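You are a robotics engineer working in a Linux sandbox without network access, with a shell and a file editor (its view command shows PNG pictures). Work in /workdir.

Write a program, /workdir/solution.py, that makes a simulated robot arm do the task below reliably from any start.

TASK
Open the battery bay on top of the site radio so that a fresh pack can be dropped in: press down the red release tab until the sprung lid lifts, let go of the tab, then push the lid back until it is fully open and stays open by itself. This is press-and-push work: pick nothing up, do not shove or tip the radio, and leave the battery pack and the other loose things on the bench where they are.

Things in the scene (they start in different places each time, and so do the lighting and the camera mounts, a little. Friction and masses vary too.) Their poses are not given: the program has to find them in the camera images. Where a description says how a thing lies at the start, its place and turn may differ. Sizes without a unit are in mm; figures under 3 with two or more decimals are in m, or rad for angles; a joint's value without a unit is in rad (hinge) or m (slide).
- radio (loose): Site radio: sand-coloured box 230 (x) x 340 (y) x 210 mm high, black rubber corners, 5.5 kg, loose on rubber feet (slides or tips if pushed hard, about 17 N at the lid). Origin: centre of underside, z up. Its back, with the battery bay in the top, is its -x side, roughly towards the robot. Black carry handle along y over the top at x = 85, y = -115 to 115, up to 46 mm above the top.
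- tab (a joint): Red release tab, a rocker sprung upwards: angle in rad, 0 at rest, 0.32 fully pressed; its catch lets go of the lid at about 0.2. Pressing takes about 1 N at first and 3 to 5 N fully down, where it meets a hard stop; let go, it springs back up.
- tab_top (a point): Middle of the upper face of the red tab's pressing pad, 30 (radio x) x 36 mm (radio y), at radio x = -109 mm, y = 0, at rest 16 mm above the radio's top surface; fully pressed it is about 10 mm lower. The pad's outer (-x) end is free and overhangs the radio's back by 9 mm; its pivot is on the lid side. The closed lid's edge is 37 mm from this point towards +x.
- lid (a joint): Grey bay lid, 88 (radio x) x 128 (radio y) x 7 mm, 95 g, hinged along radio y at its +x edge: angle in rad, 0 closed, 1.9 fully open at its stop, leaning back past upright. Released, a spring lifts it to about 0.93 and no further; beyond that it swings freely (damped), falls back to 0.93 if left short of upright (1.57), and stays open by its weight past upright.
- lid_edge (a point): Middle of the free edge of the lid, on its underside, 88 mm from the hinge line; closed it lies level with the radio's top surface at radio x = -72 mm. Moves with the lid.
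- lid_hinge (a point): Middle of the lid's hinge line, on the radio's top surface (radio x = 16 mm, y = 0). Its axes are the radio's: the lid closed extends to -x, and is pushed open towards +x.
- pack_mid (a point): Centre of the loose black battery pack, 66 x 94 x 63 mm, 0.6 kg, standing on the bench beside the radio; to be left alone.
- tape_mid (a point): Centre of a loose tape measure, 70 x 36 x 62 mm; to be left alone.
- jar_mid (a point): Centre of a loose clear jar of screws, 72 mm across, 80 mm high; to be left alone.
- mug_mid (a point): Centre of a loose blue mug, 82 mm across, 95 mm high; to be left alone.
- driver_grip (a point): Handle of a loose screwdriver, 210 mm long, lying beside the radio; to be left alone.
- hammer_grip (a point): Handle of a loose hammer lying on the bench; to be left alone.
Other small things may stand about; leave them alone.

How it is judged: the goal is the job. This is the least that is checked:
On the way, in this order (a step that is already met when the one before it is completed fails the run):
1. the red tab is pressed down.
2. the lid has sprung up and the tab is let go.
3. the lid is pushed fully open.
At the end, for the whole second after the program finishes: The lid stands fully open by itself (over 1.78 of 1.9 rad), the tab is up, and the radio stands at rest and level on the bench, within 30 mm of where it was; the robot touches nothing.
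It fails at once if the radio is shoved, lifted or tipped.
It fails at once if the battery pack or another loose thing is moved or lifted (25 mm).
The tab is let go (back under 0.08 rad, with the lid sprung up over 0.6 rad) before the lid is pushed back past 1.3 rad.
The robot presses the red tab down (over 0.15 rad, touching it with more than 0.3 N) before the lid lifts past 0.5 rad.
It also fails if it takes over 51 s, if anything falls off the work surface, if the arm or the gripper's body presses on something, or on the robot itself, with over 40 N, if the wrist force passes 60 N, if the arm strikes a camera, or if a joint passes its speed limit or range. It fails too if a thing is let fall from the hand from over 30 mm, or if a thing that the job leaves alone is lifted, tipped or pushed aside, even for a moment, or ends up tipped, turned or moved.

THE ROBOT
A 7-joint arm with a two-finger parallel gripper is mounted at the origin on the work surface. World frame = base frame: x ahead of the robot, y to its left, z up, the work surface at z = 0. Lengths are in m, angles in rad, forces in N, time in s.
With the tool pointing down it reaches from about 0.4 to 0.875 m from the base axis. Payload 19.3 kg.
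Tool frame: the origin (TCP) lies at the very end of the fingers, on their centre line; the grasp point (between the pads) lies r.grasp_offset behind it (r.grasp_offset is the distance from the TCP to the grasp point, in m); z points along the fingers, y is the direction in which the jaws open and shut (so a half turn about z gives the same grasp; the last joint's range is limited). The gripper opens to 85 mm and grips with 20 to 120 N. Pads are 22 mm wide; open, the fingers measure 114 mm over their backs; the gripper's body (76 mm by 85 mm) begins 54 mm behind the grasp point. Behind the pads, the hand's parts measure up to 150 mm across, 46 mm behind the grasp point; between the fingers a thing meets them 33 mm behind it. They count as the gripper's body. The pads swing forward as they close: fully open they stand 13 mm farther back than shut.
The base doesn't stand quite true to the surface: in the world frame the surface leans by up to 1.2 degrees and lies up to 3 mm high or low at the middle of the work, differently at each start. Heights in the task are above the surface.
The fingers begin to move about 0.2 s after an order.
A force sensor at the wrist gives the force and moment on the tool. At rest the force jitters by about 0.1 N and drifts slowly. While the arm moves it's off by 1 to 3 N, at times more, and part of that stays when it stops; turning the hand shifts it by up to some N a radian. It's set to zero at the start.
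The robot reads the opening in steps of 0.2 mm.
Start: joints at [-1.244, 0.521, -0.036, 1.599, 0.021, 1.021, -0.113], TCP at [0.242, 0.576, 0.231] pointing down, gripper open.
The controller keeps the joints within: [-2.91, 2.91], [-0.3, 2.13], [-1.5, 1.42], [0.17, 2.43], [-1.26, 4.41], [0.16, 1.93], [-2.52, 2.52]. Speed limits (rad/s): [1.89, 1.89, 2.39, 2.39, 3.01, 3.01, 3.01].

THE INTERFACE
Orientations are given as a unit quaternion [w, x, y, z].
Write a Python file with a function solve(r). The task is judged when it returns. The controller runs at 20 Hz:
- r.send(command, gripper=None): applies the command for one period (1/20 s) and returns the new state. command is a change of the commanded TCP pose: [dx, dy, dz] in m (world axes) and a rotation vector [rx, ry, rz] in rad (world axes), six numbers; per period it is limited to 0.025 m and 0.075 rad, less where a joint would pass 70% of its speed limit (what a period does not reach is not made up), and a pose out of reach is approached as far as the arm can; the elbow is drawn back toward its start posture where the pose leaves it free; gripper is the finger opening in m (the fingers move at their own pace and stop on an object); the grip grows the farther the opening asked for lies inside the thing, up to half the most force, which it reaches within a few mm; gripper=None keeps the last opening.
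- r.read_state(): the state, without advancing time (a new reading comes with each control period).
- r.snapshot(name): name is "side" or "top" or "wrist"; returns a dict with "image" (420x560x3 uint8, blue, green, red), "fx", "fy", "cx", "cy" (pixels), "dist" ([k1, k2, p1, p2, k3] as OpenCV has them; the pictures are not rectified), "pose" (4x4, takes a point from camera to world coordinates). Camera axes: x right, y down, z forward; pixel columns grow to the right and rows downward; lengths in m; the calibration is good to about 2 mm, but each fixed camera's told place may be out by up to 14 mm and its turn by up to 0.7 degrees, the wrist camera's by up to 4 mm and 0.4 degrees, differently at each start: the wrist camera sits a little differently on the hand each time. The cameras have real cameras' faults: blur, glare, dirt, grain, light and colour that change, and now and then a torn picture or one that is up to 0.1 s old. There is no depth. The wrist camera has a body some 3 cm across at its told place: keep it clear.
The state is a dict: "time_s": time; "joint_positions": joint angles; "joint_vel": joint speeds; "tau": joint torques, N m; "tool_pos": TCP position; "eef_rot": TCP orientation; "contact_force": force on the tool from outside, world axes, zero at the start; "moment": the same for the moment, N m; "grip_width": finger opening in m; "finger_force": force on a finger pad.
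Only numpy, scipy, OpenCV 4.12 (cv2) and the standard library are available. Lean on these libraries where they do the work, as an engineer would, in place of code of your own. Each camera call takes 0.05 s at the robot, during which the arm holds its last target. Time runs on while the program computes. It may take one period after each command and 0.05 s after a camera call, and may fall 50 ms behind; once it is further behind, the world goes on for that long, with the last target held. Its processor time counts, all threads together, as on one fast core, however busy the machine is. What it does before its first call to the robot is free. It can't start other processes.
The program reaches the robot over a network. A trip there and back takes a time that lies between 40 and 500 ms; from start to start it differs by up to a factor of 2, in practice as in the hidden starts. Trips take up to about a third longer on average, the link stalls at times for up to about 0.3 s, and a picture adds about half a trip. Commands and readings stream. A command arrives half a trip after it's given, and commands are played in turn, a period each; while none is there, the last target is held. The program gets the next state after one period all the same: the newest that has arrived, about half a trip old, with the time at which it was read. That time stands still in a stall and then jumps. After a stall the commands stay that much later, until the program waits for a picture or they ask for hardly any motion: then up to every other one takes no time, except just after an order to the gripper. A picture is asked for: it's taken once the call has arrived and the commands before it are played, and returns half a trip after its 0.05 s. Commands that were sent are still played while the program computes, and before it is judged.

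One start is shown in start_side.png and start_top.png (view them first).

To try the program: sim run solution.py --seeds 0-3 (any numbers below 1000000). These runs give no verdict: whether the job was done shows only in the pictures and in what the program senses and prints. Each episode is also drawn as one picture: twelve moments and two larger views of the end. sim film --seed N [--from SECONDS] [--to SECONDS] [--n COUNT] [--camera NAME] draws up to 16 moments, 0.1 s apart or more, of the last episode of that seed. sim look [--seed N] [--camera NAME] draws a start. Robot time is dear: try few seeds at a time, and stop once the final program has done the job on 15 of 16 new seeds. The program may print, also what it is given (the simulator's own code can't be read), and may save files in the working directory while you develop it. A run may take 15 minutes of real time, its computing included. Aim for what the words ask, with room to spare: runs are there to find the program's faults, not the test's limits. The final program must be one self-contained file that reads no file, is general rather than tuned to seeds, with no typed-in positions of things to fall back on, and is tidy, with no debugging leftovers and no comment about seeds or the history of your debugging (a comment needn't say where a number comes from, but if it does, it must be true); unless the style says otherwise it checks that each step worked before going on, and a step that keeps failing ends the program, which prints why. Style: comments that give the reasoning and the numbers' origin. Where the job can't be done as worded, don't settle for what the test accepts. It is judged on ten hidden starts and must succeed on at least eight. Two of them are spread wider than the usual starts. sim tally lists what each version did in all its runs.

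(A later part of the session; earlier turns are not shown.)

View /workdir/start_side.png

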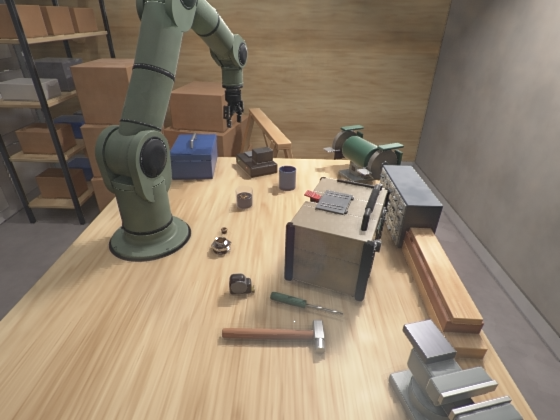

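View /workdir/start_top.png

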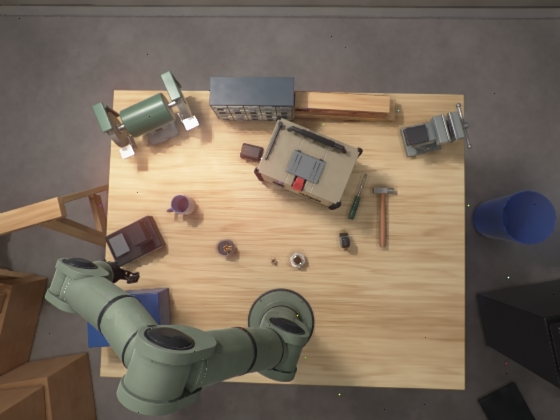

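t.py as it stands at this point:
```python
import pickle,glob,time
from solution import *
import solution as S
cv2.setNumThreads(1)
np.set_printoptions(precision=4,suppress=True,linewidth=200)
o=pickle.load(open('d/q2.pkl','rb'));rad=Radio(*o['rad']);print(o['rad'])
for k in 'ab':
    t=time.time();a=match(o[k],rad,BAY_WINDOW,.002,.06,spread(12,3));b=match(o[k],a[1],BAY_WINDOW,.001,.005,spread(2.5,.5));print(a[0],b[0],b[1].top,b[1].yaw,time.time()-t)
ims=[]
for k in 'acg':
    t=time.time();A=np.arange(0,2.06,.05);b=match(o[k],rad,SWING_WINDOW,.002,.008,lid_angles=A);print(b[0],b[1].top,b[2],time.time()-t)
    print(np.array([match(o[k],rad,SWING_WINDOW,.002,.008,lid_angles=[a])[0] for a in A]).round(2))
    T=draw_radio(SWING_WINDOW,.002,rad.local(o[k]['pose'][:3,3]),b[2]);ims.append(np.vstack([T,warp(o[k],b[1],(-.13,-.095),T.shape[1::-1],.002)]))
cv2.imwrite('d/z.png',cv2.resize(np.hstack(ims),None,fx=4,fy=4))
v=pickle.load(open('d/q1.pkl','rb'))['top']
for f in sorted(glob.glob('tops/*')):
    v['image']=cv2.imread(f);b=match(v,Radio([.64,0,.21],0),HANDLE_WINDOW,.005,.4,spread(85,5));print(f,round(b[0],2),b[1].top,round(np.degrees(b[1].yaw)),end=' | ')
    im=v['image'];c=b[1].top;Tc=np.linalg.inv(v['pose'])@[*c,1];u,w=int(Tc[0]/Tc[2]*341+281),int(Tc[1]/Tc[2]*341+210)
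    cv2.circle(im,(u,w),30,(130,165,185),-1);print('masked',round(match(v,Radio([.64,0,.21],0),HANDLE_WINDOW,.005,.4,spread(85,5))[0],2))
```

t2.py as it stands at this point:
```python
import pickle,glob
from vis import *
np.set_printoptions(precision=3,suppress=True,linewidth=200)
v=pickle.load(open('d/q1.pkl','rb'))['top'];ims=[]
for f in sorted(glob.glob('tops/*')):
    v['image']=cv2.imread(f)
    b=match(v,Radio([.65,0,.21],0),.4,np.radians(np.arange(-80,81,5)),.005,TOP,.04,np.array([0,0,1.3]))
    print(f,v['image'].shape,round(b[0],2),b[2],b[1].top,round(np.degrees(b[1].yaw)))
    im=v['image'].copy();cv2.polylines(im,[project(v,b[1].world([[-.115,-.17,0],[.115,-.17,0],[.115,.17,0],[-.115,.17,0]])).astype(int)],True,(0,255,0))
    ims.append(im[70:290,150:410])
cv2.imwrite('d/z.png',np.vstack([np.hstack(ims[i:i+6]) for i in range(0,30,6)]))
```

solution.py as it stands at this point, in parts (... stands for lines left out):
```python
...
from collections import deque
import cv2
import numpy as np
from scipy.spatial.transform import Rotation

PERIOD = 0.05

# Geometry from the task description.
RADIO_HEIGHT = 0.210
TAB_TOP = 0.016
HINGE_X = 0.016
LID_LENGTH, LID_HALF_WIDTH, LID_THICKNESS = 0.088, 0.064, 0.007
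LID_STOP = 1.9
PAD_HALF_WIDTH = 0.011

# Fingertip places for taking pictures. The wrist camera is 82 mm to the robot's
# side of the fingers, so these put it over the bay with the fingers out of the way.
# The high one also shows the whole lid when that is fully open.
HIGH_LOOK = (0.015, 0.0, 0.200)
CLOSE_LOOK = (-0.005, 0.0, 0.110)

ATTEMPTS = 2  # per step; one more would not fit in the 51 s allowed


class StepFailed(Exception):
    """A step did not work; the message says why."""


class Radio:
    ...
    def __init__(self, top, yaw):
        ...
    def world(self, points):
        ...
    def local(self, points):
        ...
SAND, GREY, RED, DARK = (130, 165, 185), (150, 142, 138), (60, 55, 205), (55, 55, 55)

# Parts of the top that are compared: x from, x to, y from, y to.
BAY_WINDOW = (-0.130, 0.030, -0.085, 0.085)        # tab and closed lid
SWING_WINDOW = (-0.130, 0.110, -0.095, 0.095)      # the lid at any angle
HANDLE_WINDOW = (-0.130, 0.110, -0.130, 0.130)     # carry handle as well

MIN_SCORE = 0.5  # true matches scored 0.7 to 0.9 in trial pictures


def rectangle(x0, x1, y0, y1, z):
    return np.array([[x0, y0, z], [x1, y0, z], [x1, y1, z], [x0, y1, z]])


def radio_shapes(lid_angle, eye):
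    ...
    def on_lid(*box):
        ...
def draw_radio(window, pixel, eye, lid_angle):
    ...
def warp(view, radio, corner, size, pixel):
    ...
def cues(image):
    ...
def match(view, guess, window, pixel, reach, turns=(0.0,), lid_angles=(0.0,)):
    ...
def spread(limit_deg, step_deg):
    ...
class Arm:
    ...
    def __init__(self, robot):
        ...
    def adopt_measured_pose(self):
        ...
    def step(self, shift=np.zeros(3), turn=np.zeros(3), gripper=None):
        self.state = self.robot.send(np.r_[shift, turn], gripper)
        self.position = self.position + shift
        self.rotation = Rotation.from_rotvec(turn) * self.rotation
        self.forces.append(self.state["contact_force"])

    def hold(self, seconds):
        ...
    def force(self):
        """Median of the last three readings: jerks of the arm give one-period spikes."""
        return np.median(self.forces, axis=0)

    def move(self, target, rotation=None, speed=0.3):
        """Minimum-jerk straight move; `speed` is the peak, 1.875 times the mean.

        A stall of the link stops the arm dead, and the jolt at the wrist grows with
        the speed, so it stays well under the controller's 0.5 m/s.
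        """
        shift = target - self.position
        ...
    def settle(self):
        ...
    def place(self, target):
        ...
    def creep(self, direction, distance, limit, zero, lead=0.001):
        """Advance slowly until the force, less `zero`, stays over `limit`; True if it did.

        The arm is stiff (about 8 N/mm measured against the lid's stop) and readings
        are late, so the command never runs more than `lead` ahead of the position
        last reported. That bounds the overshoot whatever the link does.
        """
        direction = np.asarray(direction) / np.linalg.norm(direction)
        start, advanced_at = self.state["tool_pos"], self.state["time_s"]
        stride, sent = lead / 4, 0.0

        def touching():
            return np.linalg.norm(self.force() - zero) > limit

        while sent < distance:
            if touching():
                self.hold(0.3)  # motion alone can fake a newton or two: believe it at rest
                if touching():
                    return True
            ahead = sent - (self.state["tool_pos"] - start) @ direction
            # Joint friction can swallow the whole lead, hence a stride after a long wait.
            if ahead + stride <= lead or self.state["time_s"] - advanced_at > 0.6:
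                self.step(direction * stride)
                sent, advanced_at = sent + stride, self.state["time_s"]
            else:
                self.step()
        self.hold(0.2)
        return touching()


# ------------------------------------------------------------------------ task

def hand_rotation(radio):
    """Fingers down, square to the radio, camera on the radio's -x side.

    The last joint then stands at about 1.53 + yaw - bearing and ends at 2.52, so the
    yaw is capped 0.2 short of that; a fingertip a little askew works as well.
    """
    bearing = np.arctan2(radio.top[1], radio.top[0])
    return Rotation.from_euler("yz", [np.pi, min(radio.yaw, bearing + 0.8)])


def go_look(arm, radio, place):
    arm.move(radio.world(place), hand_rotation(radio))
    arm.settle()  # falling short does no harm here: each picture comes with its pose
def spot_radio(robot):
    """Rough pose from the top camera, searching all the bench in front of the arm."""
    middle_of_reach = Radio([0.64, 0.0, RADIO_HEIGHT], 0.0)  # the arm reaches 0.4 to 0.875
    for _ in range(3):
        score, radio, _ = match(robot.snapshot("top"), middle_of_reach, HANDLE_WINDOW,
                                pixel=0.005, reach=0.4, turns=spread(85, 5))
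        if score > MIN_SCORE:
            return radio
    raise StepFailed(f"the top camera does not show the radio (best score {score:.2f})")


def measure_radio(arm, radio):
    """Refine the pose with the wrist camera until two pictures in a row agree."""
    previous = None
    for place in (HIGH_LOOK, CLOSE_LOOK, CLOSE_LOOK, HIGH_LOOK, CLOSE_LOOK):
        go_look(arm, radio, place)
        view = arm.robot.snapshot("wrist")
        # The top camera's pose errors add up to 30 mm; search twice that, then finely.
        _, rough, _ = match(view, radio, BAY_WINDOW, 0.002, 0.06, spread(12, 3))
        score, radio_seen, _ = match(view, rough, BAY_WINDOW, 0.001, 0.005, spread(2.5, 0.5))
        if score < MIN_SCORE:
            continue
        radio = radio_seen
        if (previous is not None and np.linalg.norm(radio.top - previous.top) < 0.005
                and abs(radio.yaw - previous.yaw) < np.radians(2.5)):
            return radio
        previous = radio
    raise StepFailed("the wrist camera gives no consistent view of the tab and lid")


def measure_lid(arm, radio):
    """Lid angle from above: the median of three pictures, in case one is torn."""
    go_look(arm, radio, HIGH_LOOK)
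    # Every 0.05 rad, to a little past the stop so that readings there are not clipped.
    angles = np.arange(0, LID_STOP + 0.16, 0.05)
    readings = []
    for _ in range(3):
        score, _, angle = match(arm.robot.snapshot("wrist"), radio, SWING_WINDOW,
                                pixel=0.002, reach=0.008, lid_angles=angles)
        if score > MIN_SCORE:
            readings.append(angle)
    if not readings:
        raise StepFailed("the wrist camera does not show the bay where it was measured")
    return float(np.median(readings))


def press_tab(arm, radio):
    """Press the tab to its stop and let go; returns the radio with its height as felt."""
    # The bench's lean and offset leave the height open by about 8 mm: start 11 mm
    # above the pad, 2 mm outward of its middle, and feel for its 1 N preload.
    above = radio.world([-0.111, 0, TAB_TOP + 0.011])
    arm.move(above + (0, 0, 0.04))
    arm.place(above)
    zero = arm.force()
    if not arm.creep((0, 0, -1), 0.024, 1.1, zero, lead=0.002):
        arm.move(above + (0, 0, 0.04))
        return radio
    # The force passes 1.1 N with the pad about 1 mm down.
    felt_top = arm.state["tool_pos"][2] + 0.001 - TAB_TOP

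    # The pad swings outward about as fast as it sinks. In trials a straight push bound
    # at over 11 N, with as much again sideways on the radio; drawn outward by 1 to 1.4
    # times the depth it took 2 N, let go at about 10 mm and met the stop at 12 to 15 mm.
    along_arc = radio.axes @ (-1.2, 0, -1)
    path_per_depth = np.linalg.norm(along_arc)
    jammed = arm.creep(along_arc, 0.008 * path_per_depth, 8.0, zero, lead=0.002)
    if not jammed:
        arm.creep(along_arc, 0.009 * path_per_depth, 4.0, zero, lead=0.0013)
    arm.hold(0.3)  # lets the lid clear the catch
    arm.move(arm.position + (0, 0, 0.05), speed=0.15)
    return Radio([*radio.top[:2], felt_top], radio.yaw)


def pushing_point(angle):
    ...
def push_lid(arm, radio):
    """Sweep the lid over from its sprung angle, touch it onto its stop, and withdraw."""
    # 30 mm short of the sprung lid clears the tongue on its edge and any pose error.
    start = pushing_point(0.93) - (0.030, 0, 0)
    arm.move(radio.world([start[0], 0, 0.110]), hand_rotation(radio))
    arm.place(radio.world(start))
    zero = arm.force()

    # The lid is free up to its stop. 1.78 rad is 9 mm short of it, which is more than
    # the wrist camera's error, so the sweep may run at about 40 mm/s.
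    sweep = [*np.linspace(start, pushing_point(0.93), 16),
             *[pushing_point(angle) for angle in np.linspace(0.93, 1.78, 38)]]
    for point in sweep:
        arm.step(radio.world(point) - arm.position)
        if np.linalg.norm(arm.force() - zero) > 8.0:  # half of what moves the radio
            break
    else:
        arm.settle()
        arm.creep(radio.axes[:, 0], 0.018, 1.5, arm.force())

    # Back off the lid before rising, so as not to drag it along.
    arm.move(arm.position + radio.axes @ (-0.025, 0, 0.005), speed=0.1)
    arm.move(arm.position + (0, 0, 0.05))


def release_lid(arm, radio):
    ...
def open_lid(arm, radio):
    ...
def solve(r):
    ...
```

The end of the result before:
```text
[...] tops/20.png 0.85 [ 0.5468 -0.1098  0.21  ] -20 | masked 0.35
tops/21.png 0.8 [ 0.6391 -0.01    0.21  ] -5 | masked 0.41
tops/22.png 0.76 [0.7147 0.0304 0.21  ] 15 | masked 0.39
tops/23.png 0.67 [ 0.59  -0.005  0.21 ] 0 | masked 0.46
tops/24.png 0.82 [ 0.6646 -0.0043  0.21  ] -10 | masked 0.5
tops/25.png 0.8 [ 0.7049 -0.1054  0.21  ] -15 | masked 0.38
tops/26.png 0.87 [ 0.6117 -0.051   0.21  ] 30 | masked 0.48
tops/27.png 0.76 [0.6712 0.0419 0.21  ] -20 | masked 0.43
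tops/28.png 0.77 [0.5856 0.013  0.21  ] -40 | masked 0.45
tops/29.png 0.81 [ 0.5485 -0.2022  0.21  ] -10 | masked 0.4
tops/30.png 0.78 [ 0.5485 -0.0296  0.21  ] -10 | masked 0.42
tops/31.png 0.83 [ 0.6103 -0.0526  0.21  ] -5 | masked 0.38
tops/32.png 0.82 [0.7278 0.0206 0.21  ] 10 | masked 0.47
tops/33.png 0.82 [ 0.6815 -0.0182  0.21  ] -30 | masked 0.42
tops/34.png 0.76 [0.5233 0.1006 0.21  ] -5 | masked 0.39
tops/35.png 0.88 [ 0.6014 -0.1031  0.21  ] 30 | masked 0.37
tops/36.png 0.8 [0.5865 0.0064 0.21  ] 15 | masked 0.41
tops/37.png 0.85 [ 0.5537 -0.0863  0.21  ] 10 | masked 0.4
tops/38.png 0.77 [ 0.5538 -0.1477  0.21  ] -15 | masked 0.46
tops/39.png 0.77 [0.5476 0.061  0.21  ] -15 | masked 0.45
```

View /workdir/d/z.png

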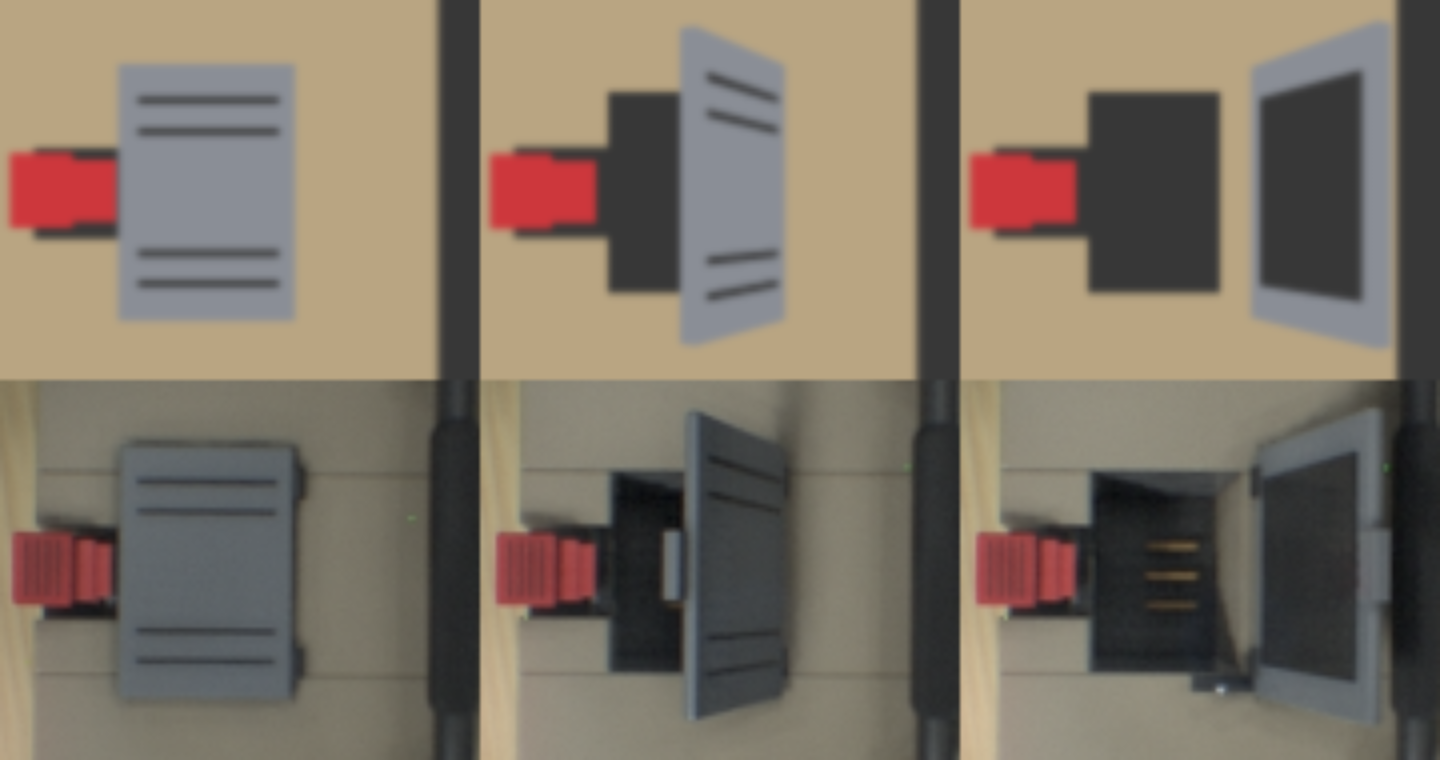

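```bash
cd /workdir; cat > rec.py <<'E'

# ---- development recorder
import pickle
_solve, _match, _creep = solve, match, Arm.creep
_L = dict(states=[], views=[], fits=[], creeps=[])
def match(*a, **k):
    f = _match(*a, **k); _L['fits'].append((f[0], f[1].top, f[1].yaw, f[2], len(_L['views'])-1)); return f
def _c(self, d, dist, lim, zero, **k):
    i = len(_L['states']); p = self.state['tool_pos']; t = self.state['time_s']
    res = _creep(self, d, dist, lim, zero, **k)
    F = np.array([s['contact_force'] for s in _L['states'][i:]]) - zero
    rad = Radio(*_L['rad'])
    print(f"  creep t={t:.1f}+{self.state['time_s']-t:.1f} {res} end={np.round(rad.local(self.state['tool_pos'])*1e3,1)} F={np.round((self.force()-zero)@rad.axes,1)} peak={np.linalg.norm(F,axis=1).max():.1f}")
    return res
Arm.creep = _c
_mr = measure_radio
def measure_radio(a, b):
    x = _mr(a, b); _L['rad'] = (x.top, x.yaw); print('  radio', x.top.round(3), round(np.degrees(x.yaw), 1), 'top cam off', round(np.linalg.norm(x.top-b.top)*1e3), 'mm'); return x
class _R:
    def __init__(s, r): s.r = r
    def read_state(s): return s.r.read_state()
    def send(s, *a): x = s.r.send(*a); _L['states'].append(x); return x
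    def snapshot(s, n): x = s.r.snapshot(n); _L['views'].append(x); return x
def solve(r):
    try: _solve(_R(r))
    finally:
        q = np.array([s['joint_positions'] for s in _L['states']])
        print('  scores', [(round(f[0], 2), round(float(f[3]), 2)) if f[3] else round(f[0], 2) for f in _L['fits']])
        if 'rad' in _L: print('  radio shift', np.round((_L['fits'][-1][1]-_L['rad'][0])*1e3, 1))
        print('  q', q.min(0).round(2), q.max(0).round(2))
        pickle.dump(_L, open('d/r_%d_%d.pkl' % tuple(_L['fits'][0][1][:2]*1e4), 'wb'))
E
cat solution.py rec.py > dev.py; sim run dev.py --seeds 11; sim run dev.py --seeds 32-35
```

```text
seed 11: ran (33.88 s, 0.79 s of it while the program computed)
  peaks (forces smoothed over 0.04 s; joint_speed as a share of its limit): {'wrist_N': 15.01, 'joint_speed': 0.33}
  printed:
      radio [ 0.613 -0.107  0.21 ] -54.0 top cam off 24 mm
      creep t=12.4+2.7 True end=[-1.112e+02  1.000e-01  1.300e+01] F=[-3.7  0.4  4.3] peak=6.1
      creep t=15.1+2.2 False end=[-120.5    0.     5.1] F=[ 1.5 -0.2  1.6] peak=5.5
      creep t=17.2+1.0 True end=[-1.228e+02  1.000e-01  3.000e+00] F=[ 4.9 -0.8  7.5] peak=9.4
    tab let go, lid sprung up to 0.90 rad
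      creep t=27.0+1.9 True end=[24.   0.1 67.9] F=[-4.7 -0.5  1.3] peak=5.0
    lid stands open by itself at 1.90 rad
      scores [0.84, 0.81, 0.83, 0.82, 0.82, (0.76, 0.9), (0.77, 0.9), (0.77, 0.9), (0.73, 1.9), (0.73, 1.9), (0.73, 1.9)]
      radio shift [-1.2  1.6 -2. ]
      q [-1.25  0.13 -0.05  1.31 -0.09  0.89 -0.11] [0.12 0.52 0.29 1.84 0.03 1.41 0.78]
seed 11 drawn, picture: /workdir/pics/film_7_11.png
1 run
seed 32: ran (31.77 s, 0.82 s of it while the program computed)
  peaks (forces smoothed over 0.04 s; joint_speed as a share of its limit): {'wrist_N': 13.69, 'joint_speed': 0.45}
  printed:
      radio [0.692 0.013 0.21 ] 9.5 top cam off 21 mm
      creep t=9.8+2.3 True end=[-110.9    0.2   18.9] F=[-1.6 -0.   1.9] peak=4.2
      creep t=12.2+1.6 False end=[-120.7    0.2   10.7] F=[ 1.3 -0.1  0.9] peak=2.6
      creep t=13.8+1.9 True end=[-125.6    0.2    6.6] F=[3.8 0.3 5. ] peak=6.8
    tab let go, lid sprung up to 0.95 rad
      creep t=24.1+3.1 True end=[28.5  0.2 74.2] F=[-4.3  0.6  1.1] peak=4.5
    lid stands open by itself at 1.95 rad
      scores [0.81, 0.8, 0.82, 0.82, 0.83, (0.78, 0.95), (0.78, 0.95), (0.79, 0.95), (0.71, 1.95), (0.72, 1.95), (0.72, 1.95)]
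      radio shift [-2.  -0.3  3.9]
      q [-1.25  0.28 -0.04  1.06 -0.04  0.93 -0.11] [-0.06  0.65  0.09  1.77  0.02  1.51  1.65]
seed 33: ran (34.16 s, 0.82 s of it while the program computed)
  peaks (forces smoothed over 0.04 s; joint_speed as a share of its limit): {'wrist_N': 18.94, 'joint_speed': 0.39}
  printed:
      radio [0.651 0.004 0.21 ] -28.0 top cam off 3 mm
      creep t=10.9+1.7 True end=[-111.1    0.2   14.2] F=[-2.1 -0.2  2.3] peak=3.5
      creep t=12.7+2.2 False end=[-120.8    0.2    6.1] F=[ 1.2 -0.1  1. ] peak=2.2
      creep t=14.9+2.1 True end=[-126.5    0.2    1.3] F=[ 3.8 -0.8  5.3] peak=6.7
    tab let go, lid sprung up to 0.95 rad
      creep t=25.4+4.1 True end=[33.3  0.2 69.4] F=[-4.5 -0.5  0.8] peak=4.9
    lid stands open by itself at 1.95 rad
      scores [0.84, 0.81, 0.82, 0.81, 0.81, (0.69, 0.95), (0.7, 0.95), (0.69, 0.95), (0.68, 1.95), (0.68, 1.95), (0.68, 1.95)]
      radio shift [-3.5  1.9 -0.8]
      q [-1.25  0.23 -0.05  1.21 -0.07  0.89 -0.11] [-0.06  0.57  0.17  1.84  0.03  1.45  1.09]
seed 34: ran (31.23 s, 0.83 s of it while the program computed)
  peaks (forces smoothed over 0.04 s; joint_speed as a share of its limit): {'wrist_N': 11.76, 'joint_speed': 0.36}
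  printed:
      radio [0.523 0.108 0.21 ] -3.5 top cam off 19 mm
      creep t=10.4+1.8 True end=[-111.1    0.    13.9] F=[-2.4  0.2  2.5] peak=4.1
      creep t=12.2+2.0 False end=[-120.7   -0.     5.9] F=[1.2 0.2 1.2] peak=2.8
      creep t=14.2+1.4 True end=[-1.238e+02  1.000e-01  3.300e+00] F=[ 3.5 -0.4  4.6] peak=7.7
    tab let go, lid sprung up to 0.95 rad
      creep t=23.9+2.7 True end=[26.8  0.  68.8] F=[-4.8  0.3  1.3] peak=5.2
    lid stands open by itself at 1.95 rad
      scores [0.75, 0.75, 0.78, 0.77, 0.77, (0.73, 0.95), (0.73, 0.95), (0.73, 0.95), (0.66, 1.9), (0.66, 1.95), (0.66, 1.95)]
      radio shift [-2.   0.1 -1.1]
      q [-1.25  0.14 -0.07  1.33 -0.04  0.79 -0.11] [-0.27  0.52  0.16  2.14  0.02  1.41  1.22]
seed 35: ran (32.8 s, 0.82 s of it while the program computed)
  peaks (forces smoothed over 0.04 s; joint_speed as a share of its limit): {'wrist_N': 14.62, 'joint_speed': 0.35}
  printed:
      radio [ 0.595 -0.093  0.21 ] 27.5 top cam off 6 mm
      creep t=11.0+2.2 True end=[-1.112e+02 -1.000e-01  1.550e+01] F=[-3.2  0.4  3.5] peak=6.0
      creep t=13.2+2.3 False end=[-120.5   -0.     7.6] F=[1.2 0.3 2. ] peak=3.4
      creep t=15.5+1.5 True end=[-1.242e+02 -1.000e-01  4.300e+00] F=[5.2 1.3 7.8] peak=9.8
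    tab let go, lid sprung up to 0.90 rad
      creep t=25.5+2.5 True end=[25.6 -0.  70.4] F=[-3.7  0.1  0.2] peak=4.0
    lid stands open by itself at 1.90 rad
      scores [0.87, 0.8, 0.82, 0.79, 0.8, (0.71, 0.9), (0.72, 0.9), (0.71, 0.9), (0.62, 1.9), (0.62, 1.9), (0.61, 1.9)]
      radio shift [-1.8 -0.9  0.5]
      q [-1.25  0.14 -0.06  1.33 -0.06  0.86 -0.11] [0.23 0.52 0.18 1.92 0.02 1.41 2.24]
seed 32 drawn, picture: /workdir/pics/film_11_32.png
seed 33 drawn, picture: /workdir/pics/film_11_33.png
seed 34 drawn, picture: /workdir/pics/film_11_34.png
seed 35 drawn, picture: /workdir/pics/film_11_35.png
4 run
```

View /workdir/pics/film_7_11.png

```bash
cd /workdir; ls -t d/r_*; cat > t.py <<'E'
import pickle,glob,os
from solution import *
np.set_printoptions(precision=2,suppress=True,linewidth=200)
import sys
fs=sorted(glob.glob('d/r_*'),key=os.path.getmtime)
L=pickle.load(open(fs[0],'rb'));rad=Radio(*L['rad'])
for s in L['states']:
    if 13.6<s['time_s']<15.4 or 17.2<s['time_s']<19.2: print(round(s['time_s'],2),rad.local(s['tool_pos'])*1e3,s['contact_force']@rad.axes)
for f in fs:
    L=pickle.load(open(f,'rb'));F=np.array([np.linalg.norm(s['contact_force']) for s in L['states']]);print([(round(L['states'][i]['time_s'],2),round(F[i],1)) for i in np.argsort(-F)[:5]])
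    print([ (np.round(x[1][:2]*1e3,1),round(np.degrees(x[2]),1)) for x in L['fits'][2:5:2]])
cv2.imwrite('d/z.png',np.vstack([np.hstack([cv2.resize(pickle.load(open(f,'rb'))['views'][i]['image'],None,fx=.7,fy=.7) for i in (1,2,3,-1)]) for f in fs]))
E
python3 t.py
```

View /workdir/d/z.png

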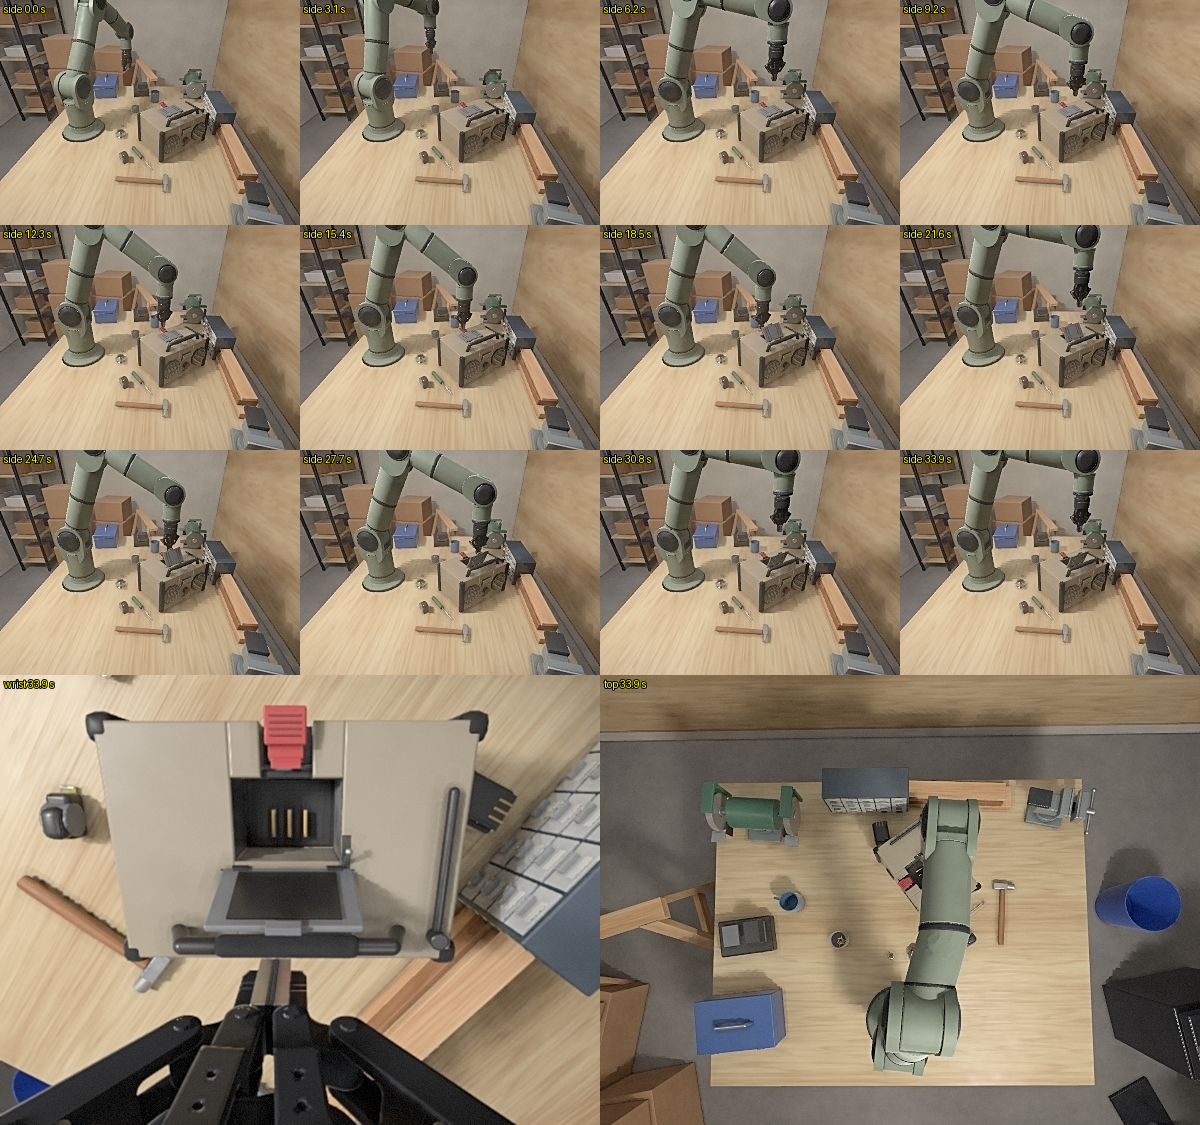

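```text
d/r_6532_48.pkl
d/r_5925_-993.pkl
d/r_6898_341.pkl
d/r_5079_968.pkl
d/r_5896_-1024.pkl
13.65 [-110.99    0.01   21.11] [-0.01 -0.32  0.28]
13.74 [-110.98    0.02   20.13] [-0.1  -0.34  0.15]
13.79 [-111.02   -0.03   19.78] [-0.46 -0.22  0.06]
13.84 [-111.01   -0.02   19.63] [-0.19 -0.27  0.17]
13.9 [-111.02   -0.03   19.32] [-0.2  -0.06 -0.12]
13.95 [-111.02   -0.04   19.35] [-0.24 -0.05 -0.13]
14.0 [-110.99    0.01   19.31] [-0.13  0.04  0.75]
14.03 [-110.97    0.04   19.09] [-0.44  0.11  0.48]
14.08 [-110.97    0.04   18.44] [-0.54 -0.18  0.27]
14.13 [-110.98    0.02   17.88] [-0.23 -0.02  0.1 ]
14.2 [-111.02   -0.03   17.27] [ 0.05 -0.32 -0.34]
14.25 [-111.05   -0.06   17.29] [-0.31 -0.04  0.31]
14.28 [-111.04   -0.06   17.34] [-0.23 -0.04  0.29]
14.32 [-110.98    0.02   17.06] [-0.1  -0.12  0.26]
14.39 [-110.97    0.03   16.54] [-0.19 -0.21  0.4 ]
14.44 [-110.98    0.03   16.  ] [-0.41 -0.28  0.28]
14.48 [-110.99    0.02   15.54] [-0.1  -0.4   0.48]
14.53 [-111.03   -0.04   15.28] [ 0.07 -0.34  0.31]
14.59 [-111.04   -0.05   15.34] [-0.1  -0.15  0.45]
14.64 [-110.98    0.02   15.06] [-0.16  0.11  0.82]
14.7 [-111.08    0.08   14.47] [-3.57 -0.34  4.34]
14.75 [-111.24    0.11   13.97] [-3.77 -0.39  4.21]
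14.79 [-111.31    0.13   13.54] [-3.83 -0.36  4.94]
14.84 [-111.38    0.11   13.39] [-3.76 -0.01  4.3 ]
14.89 [-111.33    0.11   13.46] [-3.44 -0.14  4.02]
14.93 [-111.25    0.14   13.32] [-3.83 -0.23  5.01]
14.99 [-111.23    0.11   12.98] [-3.72  0.01  4.37]
15.05 [-111.19    0.11   13.01] [-3.77  0.01  4.54]
15.1 [-111.15    0.11   13.04] [-3.56  0.21  4.34]
15.11 [-111.14    0.11   13.04] [-3.6   0.14  4.34]
15.11 [-111.14    0.11   13.04] [-3.6   0.14  4.34]
15.11 [-111.14    0.11   13.04] [-3.6   0.14  4.34]
15.29 [-111.      0.07   13.04] [-3.44  0.38  4.14]
15.35 [-111.      0.06   13.04] [-3.51  0.4   4.15]
15.38 [-111.      0.06   13.04] [-3.48  0.53  4.08]
17.23 [-120.5     0.01    5.09] [ 1.45 -0.58  2.01]
17.3 [-120.79    0.      4.88] [ 1.18 -0.36  1.83]
17.32 [-120.76    0.      4.9 ] [ 1.21 -0.46  1.97]
17.38 [-120.71    0.01    4.95] [ 0.99 -0.52  1.93]
17.43 [-120.69    0.01    4.97] [ 0.94 -0.48  1.96]
17.49 [-120.83    0.02    4.83] [ 1.49 -0.44  1.96]
17.54 [-121.09    0.01    4.59] [ 1.52 -0.05  1.74]
17.6 [-121.42    0.01    4.32] [1.47 0.18 1.92]
17.64 [-121.64    0.01    4.13] [1.79 0.11 1.97]
17.69 [-121.74   -0.      4.07] [1.55 0.14 1.82]
17.71 [-121.75    0.      4.06] [2.22 0.03 2.28]
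17.76 [-121.93    0.01    3.89] [1.75 0.12 2.33]
17.83 [-122.25    0.      3.63] [ 1.58 -0.23  2.31]
17.88 [-122.45    0.02    3.45] [ 2.56 -0.27  3.83]
17.93 [-122.55    0.04    3.34] [ 2.06 -0.48  4.36]
17.98 [-122.5     0.04    3.4 ] [ 2.17 -0.54  4.14]
18.05 [-122.59    0.05    3.33] [ 3.25 -0.52  4.66]
18.08 [-122.71    0.06    3.21] [ 3.77 -0.72  5.9 ]
18.15 [-122.86    0.1     3.01] [ 5.5  -1.36  7.77]
18.19 [-122.86    0.11    2.99] [ 4.84 -1.22  8.12]
18.23 [-122.82    0.11    3.05] [ 4.19 -1.17  7.52]
18.3 [-122.81    0.11    3.08] [ 4.28 -1.03  7.18]
18.35 [-122.81    0.11    3.08] [ 4.38 -1.01  7.1 ]
18.4 [-122.81    0.1     3.08] [ 4.34 -0.94  7.06]
18.43 [-122.81    0.1     3.08] [ 4.28 -0.98  7.09]
18.49 [-122.81    0.1     3.08] [ 4.21 -0.97  7.1 ]
18.54 [-122.81    0.1     3.08] [ 4.34 -1.02  7.3 ]
18.54 [-122.81    0.1     3.08] [ 4.34 -1.02  7.3 ]
18.54 [-122.81    0.1     3.08] [ 4.34 -1.02  7.3 ]
18.68 [-122.81    0.1     3.08] [ 4.33 -0.98  7.11]
18.73 [-122.81    0.1     3.08] [ 4.23 -0.99  7.12]
18.8 [-122.82    0.09    3.1 ] [ 4.44 -0.91  6.08]
18.81 [-122.82    0.09    3.13] [ 4.27 -0.86  6.01]
18.86 [-122.99   -0.01    3.61] [1.4  0.57 1.28]
18.94 [-123.67   -0.37    7.87] [ 0.85 -0.48 -1.48]
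18.99 [-123.92   -0.52   13.41] [ 1.02 -0.37 -2.01]
19.02 [-123.99   -0.55   16.95] [-0.16 -0.07 -1.07]
19.07 [-124.03   -0.49   24.76] [ 0.09  0.11 -0.31]
19.15 [-123.91   -0.22   38.33] [-2.13  0.07  3.21]
19.19 [-123.81   -0.06   44.26] [-1.43 -0.23  3.45]
[(4.04, np.float64(36.3)), (19.88, np.float64(18.1)), (19.65, np.float64(17.3)), (8.84, np.float64(15.2)), (8.7, np.float64(11.7))]
[(array([ 613.3, -106.6]), np.float64(-53.5)), (array([ 613.3, -106.6]), np.float64(-54.0))]
[(17.55, np.float64(28.3)), (15.68, np.float64(9.5)), (15.6, np.float64(9.1)), (15.72, np.float64(9.0)), (15.78, np.float64(8.9))]
[(array([523.3, 108.4]), np.float64(-3.5)), (array([523.3, 108.4]), np.float64(-3.5))]
[(8.64, np.float64(12.1)), (19.52, np.float64(11.3)), (29.08, np.float64(10.0)), (9.05, np.float64(8.8)), (29.03, np.float64(8.7))]
[(array([692.5,  13.3]), np.float64(10.0)), (array([692.5,  13.3]), np.float64(9.5))]
[(3.48, np.float64(31.9)), (3.56, np.float64(20.5)), (9.97, np.float64(17.7)), (2.56, np.float64(12.6)), (21.95, np.float64(11.1))]
[(array([595.1, -93.5]), np.float64(28.0)), (array([595.1, -93.5]), np.float64(27.5))]
[(9.88, np.float64(38.3)), (9.78, np.float64(33.2)), (20.78, np.float64(13.1)), (9.93, np.float64(8.9)), (16.95, np.float64(6.7))]
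[(array([650.6,   4. ]), np.float64(-27.5)), (array([650.6,   4. ]), np.float64(-28.0))]
```

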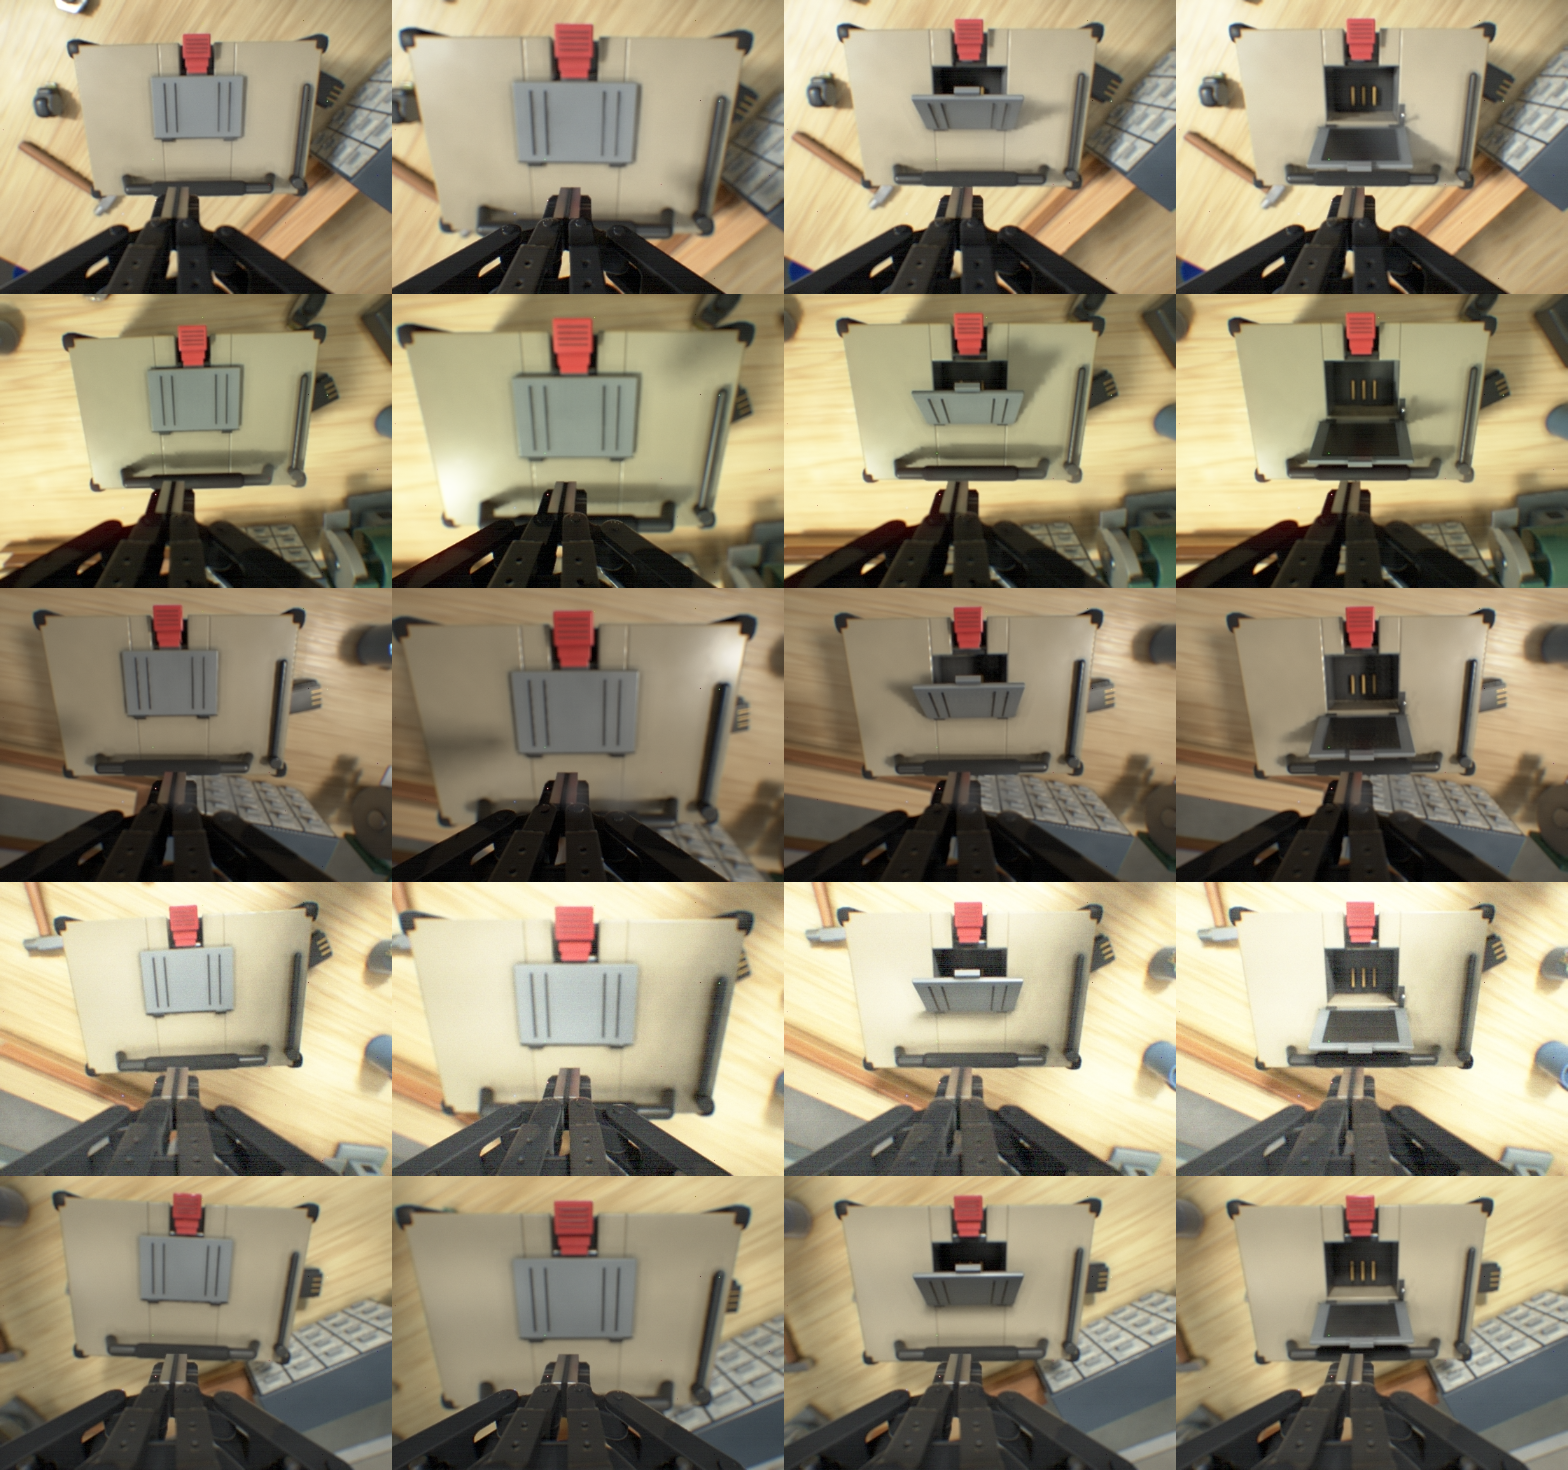

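```bash
cd /workdir; python3 - <<'E'
s=open('solution.py').read()
def rep(a,b):
    global s
    assert s.count(a)==1,a
    s=s.replace(a,b)
rep("HIGH_LOOK = (0.015,","HIGH_LOOK = (0.010,")
rep("ATTEMPTS = 2  # per step; one more would not fit in the 51 s allowed","ATTEMPTS = 2  # per step: a clean run takes about 34 s of the 51 allowed, a repeat 11 s")
rep("MIN_SCORE = 0.5  # true matches scored 0.7 to 0.9 in trial pictures",
"""# In trial pictures true matches scored 0.6 to 0.9, and the best false ones in top
# pictures with the bay painted out scored 0.35 to 0.5.
SURE_SCORE, GOOD_SCORE, POOR_SCORE = 0.6, 0.5, 0.4""")
rep('''        self.state = self.robot.send(np.r_[shift, turn], gripper)
''','''        last_read = self.state["time_s"]
        self.state = self.robot.send(np.r_[shift, turn], gripper)
''')
rep('''        self.forces.append(self.state["contact_force"])

    def hold''','''        if self.state["time_s"] > last_read:  # a stalled link repeats its last reading
            self.forces.append(self.state["contact_force"])

    def hold''')
rep('''        return np.median(self.forces, axis=0)
''','''        return np.median(self.forces, axis=0)

    def pressing(self, limit, zero):
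        """Is the force, less `zero`, over `limit`? Motion can fake it, so confirm at rest."""
        if np.linalg.norm(self.force() - zero) <= limit:
            return False
        self.hold(0.3)
        return np.linalg.norm(self.force() - zero) > limit
''')
rep('''
        def touching():
            return np.linalg.norm(self.force() - zero) > limit

        while sent < distance:
            if touching():
                self.hold(0.3)  # motion alone can fake a newton or two: believe it at rest
                if touching():
                    return True
''','''        while sent < distance:
            if self.pressing(limit, zero):
                return True
''')
rep('''        self.hold(0.2)
        return touching()
''','''        self.hold(0.2)  # lets the readings catch up with the last strides
        return self.pressing(limit, zero)
''')
rep('''    The last joint then stands at about 1.53 + yaw - bearing and ends at 2.52, so the
    yaw is capped 0.2 short of that; a fingertip a little askew works as well.
    """
    bearing = np.arctan2(radio.top[1], radio.top[0])
''','''    Joint readings put the last joint at about 1.53 + yaw - the hand's bearing from the
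    base. It ends at 2.52, so the yaw is capped to keep it 0.2 short of that at the tab,
    where it is highest; the fingers then stand a little askew.
    """
    tab = radio.world([TAB_X, 0, 0])
    bearing = np.arctan2(tab[1], tab[0])
''')
rep("TAB_TOP = 0.016","TAB_X, TAB_TOP = -0.109, 0.016")
rep('''    for _ in range(3):
        score, radio, _ = match(robot.snapshot("top"), middle_of_reach, HANDLE_WINDOW,
                                pixel=0.005, reach=0.4, turns=spread(85, 5))
        if score > MIN_SCORE:
            return radio
    raise StepFailed(f"the top camera does not show the radio (best score {score:.2f})")
''','''    best_score, best = POOR_SCORE, None  # a doubtful match will do: the wrist camera checks it
    for _ in range(3):
        score, radio, _ = match(robot.snapshot("top"), middle_of_reach, HANDLE_WINDOW,
                                pixel=0.005, reach=0.4, turns=spread(85, 5))
        if score > best_score:
            best_score, best = score, radio
        if best_score > SURE_SCORE:
            break
    if best is None:
        raise StepFailed("the top camera does not show the radio")
    return best
''')
rep("if score < MIN_SCORE:","if score < GOOD_SCORE:")
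rep("if score > MIN_SCORE:","if score > POOR_SCORE:")
rep('''above the pad, 2 mm outward of its middle, and feel for its 1 N preload.
    above = radio.world([-0.111, 0, TAB_TOP + 0.011])''','''above the pad and feel for its 1 N preload. Landing 4 mm outward of its middle
    # gives more leverage and still leaves the fingertip on it with 6 mm of camera error.
    above = radio.world([TAB_X - 0.004, 0, TAB_TOP + 0.011])''')
rep('''lead=0.002):
        arm.move(above''','''lead=0.002):
        print("no tab felt where the camera showed it")
        arm.move(above''')
rep('''    # The force passes 1.1 N with the pad about 1 mm down.
    felt_top = arm.state["tool_pos"][2] + 0.001 - TAB_TOP''','''    # By the time the arm has stopped, the pad is 1 to 2 mm down.
    felt_top = arm.state["tool_pos"][2] + 0.0015 - TAB_TOP''')
rep('''    jammed = arm.creep(''','''    # So for the first 8 mm only a jam (8 N) halts the press; after that, the stop (4 N).
    jammed = arm.creep(''')
rep('''1.78 rad is 9 mm short of it, which is more than
    # the wrist camera's error, so''','''1.75 rad is 11 mm short of it, about twice the
    # wrist camera's error, so''')
rep("np.linspace(0.93, 1.78, 38)","np.linspace(0.93, 1.75, 37)")
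rep("if np.linalg.norm(arm.force() - zero) > 8.0:","if arm.pressing(8.0, zero):")
rep("radio.axes[:, 0], 0.018, 1.5","radio.axes[:, 0], 0.020, 1.5")
open('solution.py','w').write(s)
E
cat > shift.py <<'E'
import pickle,glob,os,sys
from solution import *
np.set_printoptions(precision=1,suppress=True,linewidth=200)
for f in sorted(glob.glob('d/r_*'),key=os.path.getmtime):
    L=pickle.load(open(f,'rb'));rad=Radio(*L['rad']);rad.top[2]=L['fits'][-1][1][2]-.007
    V=[v for v in L['views'] if v['pose'][2,3]<1]
    g=[np.log(cv2.cvtColor(warp(v,rad,(-.118,-.165),(190,330),.001),cv2.COLOR_BGR2GRAY)+8.).astype('f4') for v in (V[0],V[-1])]
    g=[cv2.GaussianBlur(x,(0,0),1)-cv2.GaussianBlur(x,(0,0),6) for x in g]
    m=np.zeros((330,190),'u1');m[:,:45]=1;m[135:195]=0;m[:60]=1;m[:,150:]=0
    try:
        c,W=cv2.findTransformECC(g[0],g[1],np.eye(2,3,dtype='f4'),cv2.MOTION_EUCLIDEAN,(3,60,1e-5),m,3)
        print(f,round(c,2),'mm',W@[118,165,1]-[118,165],'deg',round(float(np.degrees(W[1,0])),2))
    except cv2.error: print(f,'no fit')
E
python3 shift.py
rm tops/*; for s in $(seq 40 129); do f=$(sim look --seed $s --camera top | awk '{print $2}'); mv $f tops/$s.png; done
cat > t2.py <<'E'
import pickle,glob
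from solution import *
v=pickle.load(open('d/q1.pkl','rb'))['top'];o=[]
for f in sorted(glob.glob('tops/*')):
    v['image']=cv2.imread(f);b=match(v,Radio([.64,0,.21],0),HANDLE_WINDOW,.005,.4,spread(85,5));t=b[1].world([-.109,0,0])
    o.append((int(f[5:-4]),b[0],*b[1].top[:2],np.degrees(b[1].yaw),b[1].yaw-np.arctan2(t[1],t[0]),np.hypot(*t[:2])))
o=np.array(o);np.set_printoptions(precision=2,suppress=True)
for k in (1,3,5,6): print(k);print(o[np.argsort(o[:,k])[[0,1,2,-3,-2,-1]]])
E
python3 t2.py
```

```text
d/r_5896_-1024.pkl 0.9 mm [0.1 0. ] deg 0.04
d/r_5079_968.pkl 0.94 mm [ 0.2 -0. ] deg 0.09
d/r_6898_341.pkl 0.95 mm [ 0. -0.] deg 0.04
d/r_5925_-993.pkl 0.96 mm [-0.  0.] deg -0.02
d/r_6532_48.pkl 0.93 mm [-0.3  0.1] deg 0.0
1
[[123.     0.71   0.6   -0.01   0.     0.01   0.5 ]
 [ 73.     0.74   0.55  -0.02  10.     0.26   0.45]
 [ 98.     0.75   0.63  -0.05 -35.    -0.64   0.54]
 [118.     0.88   0.55   0.18  -5.    -0.5    0.48]
 [ 60.     0.88   0.57  -0.02  35.     0.79   0.49]
 [109.     0.88   0.7    0.16  10.    -0.06   0.61]]
3
[[ 79.     0.77   0.63  -0.2  -25.    -0.16   0.55]
 [ 46.     0.87   0.57  -0.19  -5.     0.28   0.5 ]
 [113.     0.87   0.67  -0.19  10.     0.53   0.6 ]
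 [ 58.     0.81   0.49   0.17  10.    -0.2    0.41]
 [ 53.     0.86   0.56   0.18  35.     0.37   0.48]
 [118.     0.88   0.55   0.18  -5.    -0.5    0.48]]
5
[[ 94.     0.86   0.66  -0.04 -50.    -0.94   0.6 ]
 [ 40.     0.87   0.61  -0.01 -40.    -0.81   0.53]
 [ 52.     0.77   0.6   -0.03 -40.    -0.77   0.52]
 [ 60.     0.88   0.57  -0.02  35.     0.79   0.49]
 [103.     0.84   0.6   -0.13  30.     0.88   0.54]
 [ 97.     0.78   0.57   0.06  50.     0.91   0.5 ]]
6
[[ 58.     0.81   0.49   0.17  10.    -0.2    0.41]
 [ 51.     0.83   0.51  -0.1  -40.    -0.63   0.42]
 [ 49.     0.77   0.54   0.05  25.     0.42   0.44]
 [ 70.     0.86   0.72   0.02  10.     0.17   0.62]
 [ 48.     0.84   0.72   0.08 -10.    -0.33   0.62]
 [104.     0.85   0.7    0.16 -15.    -0.57   0.63]]
```

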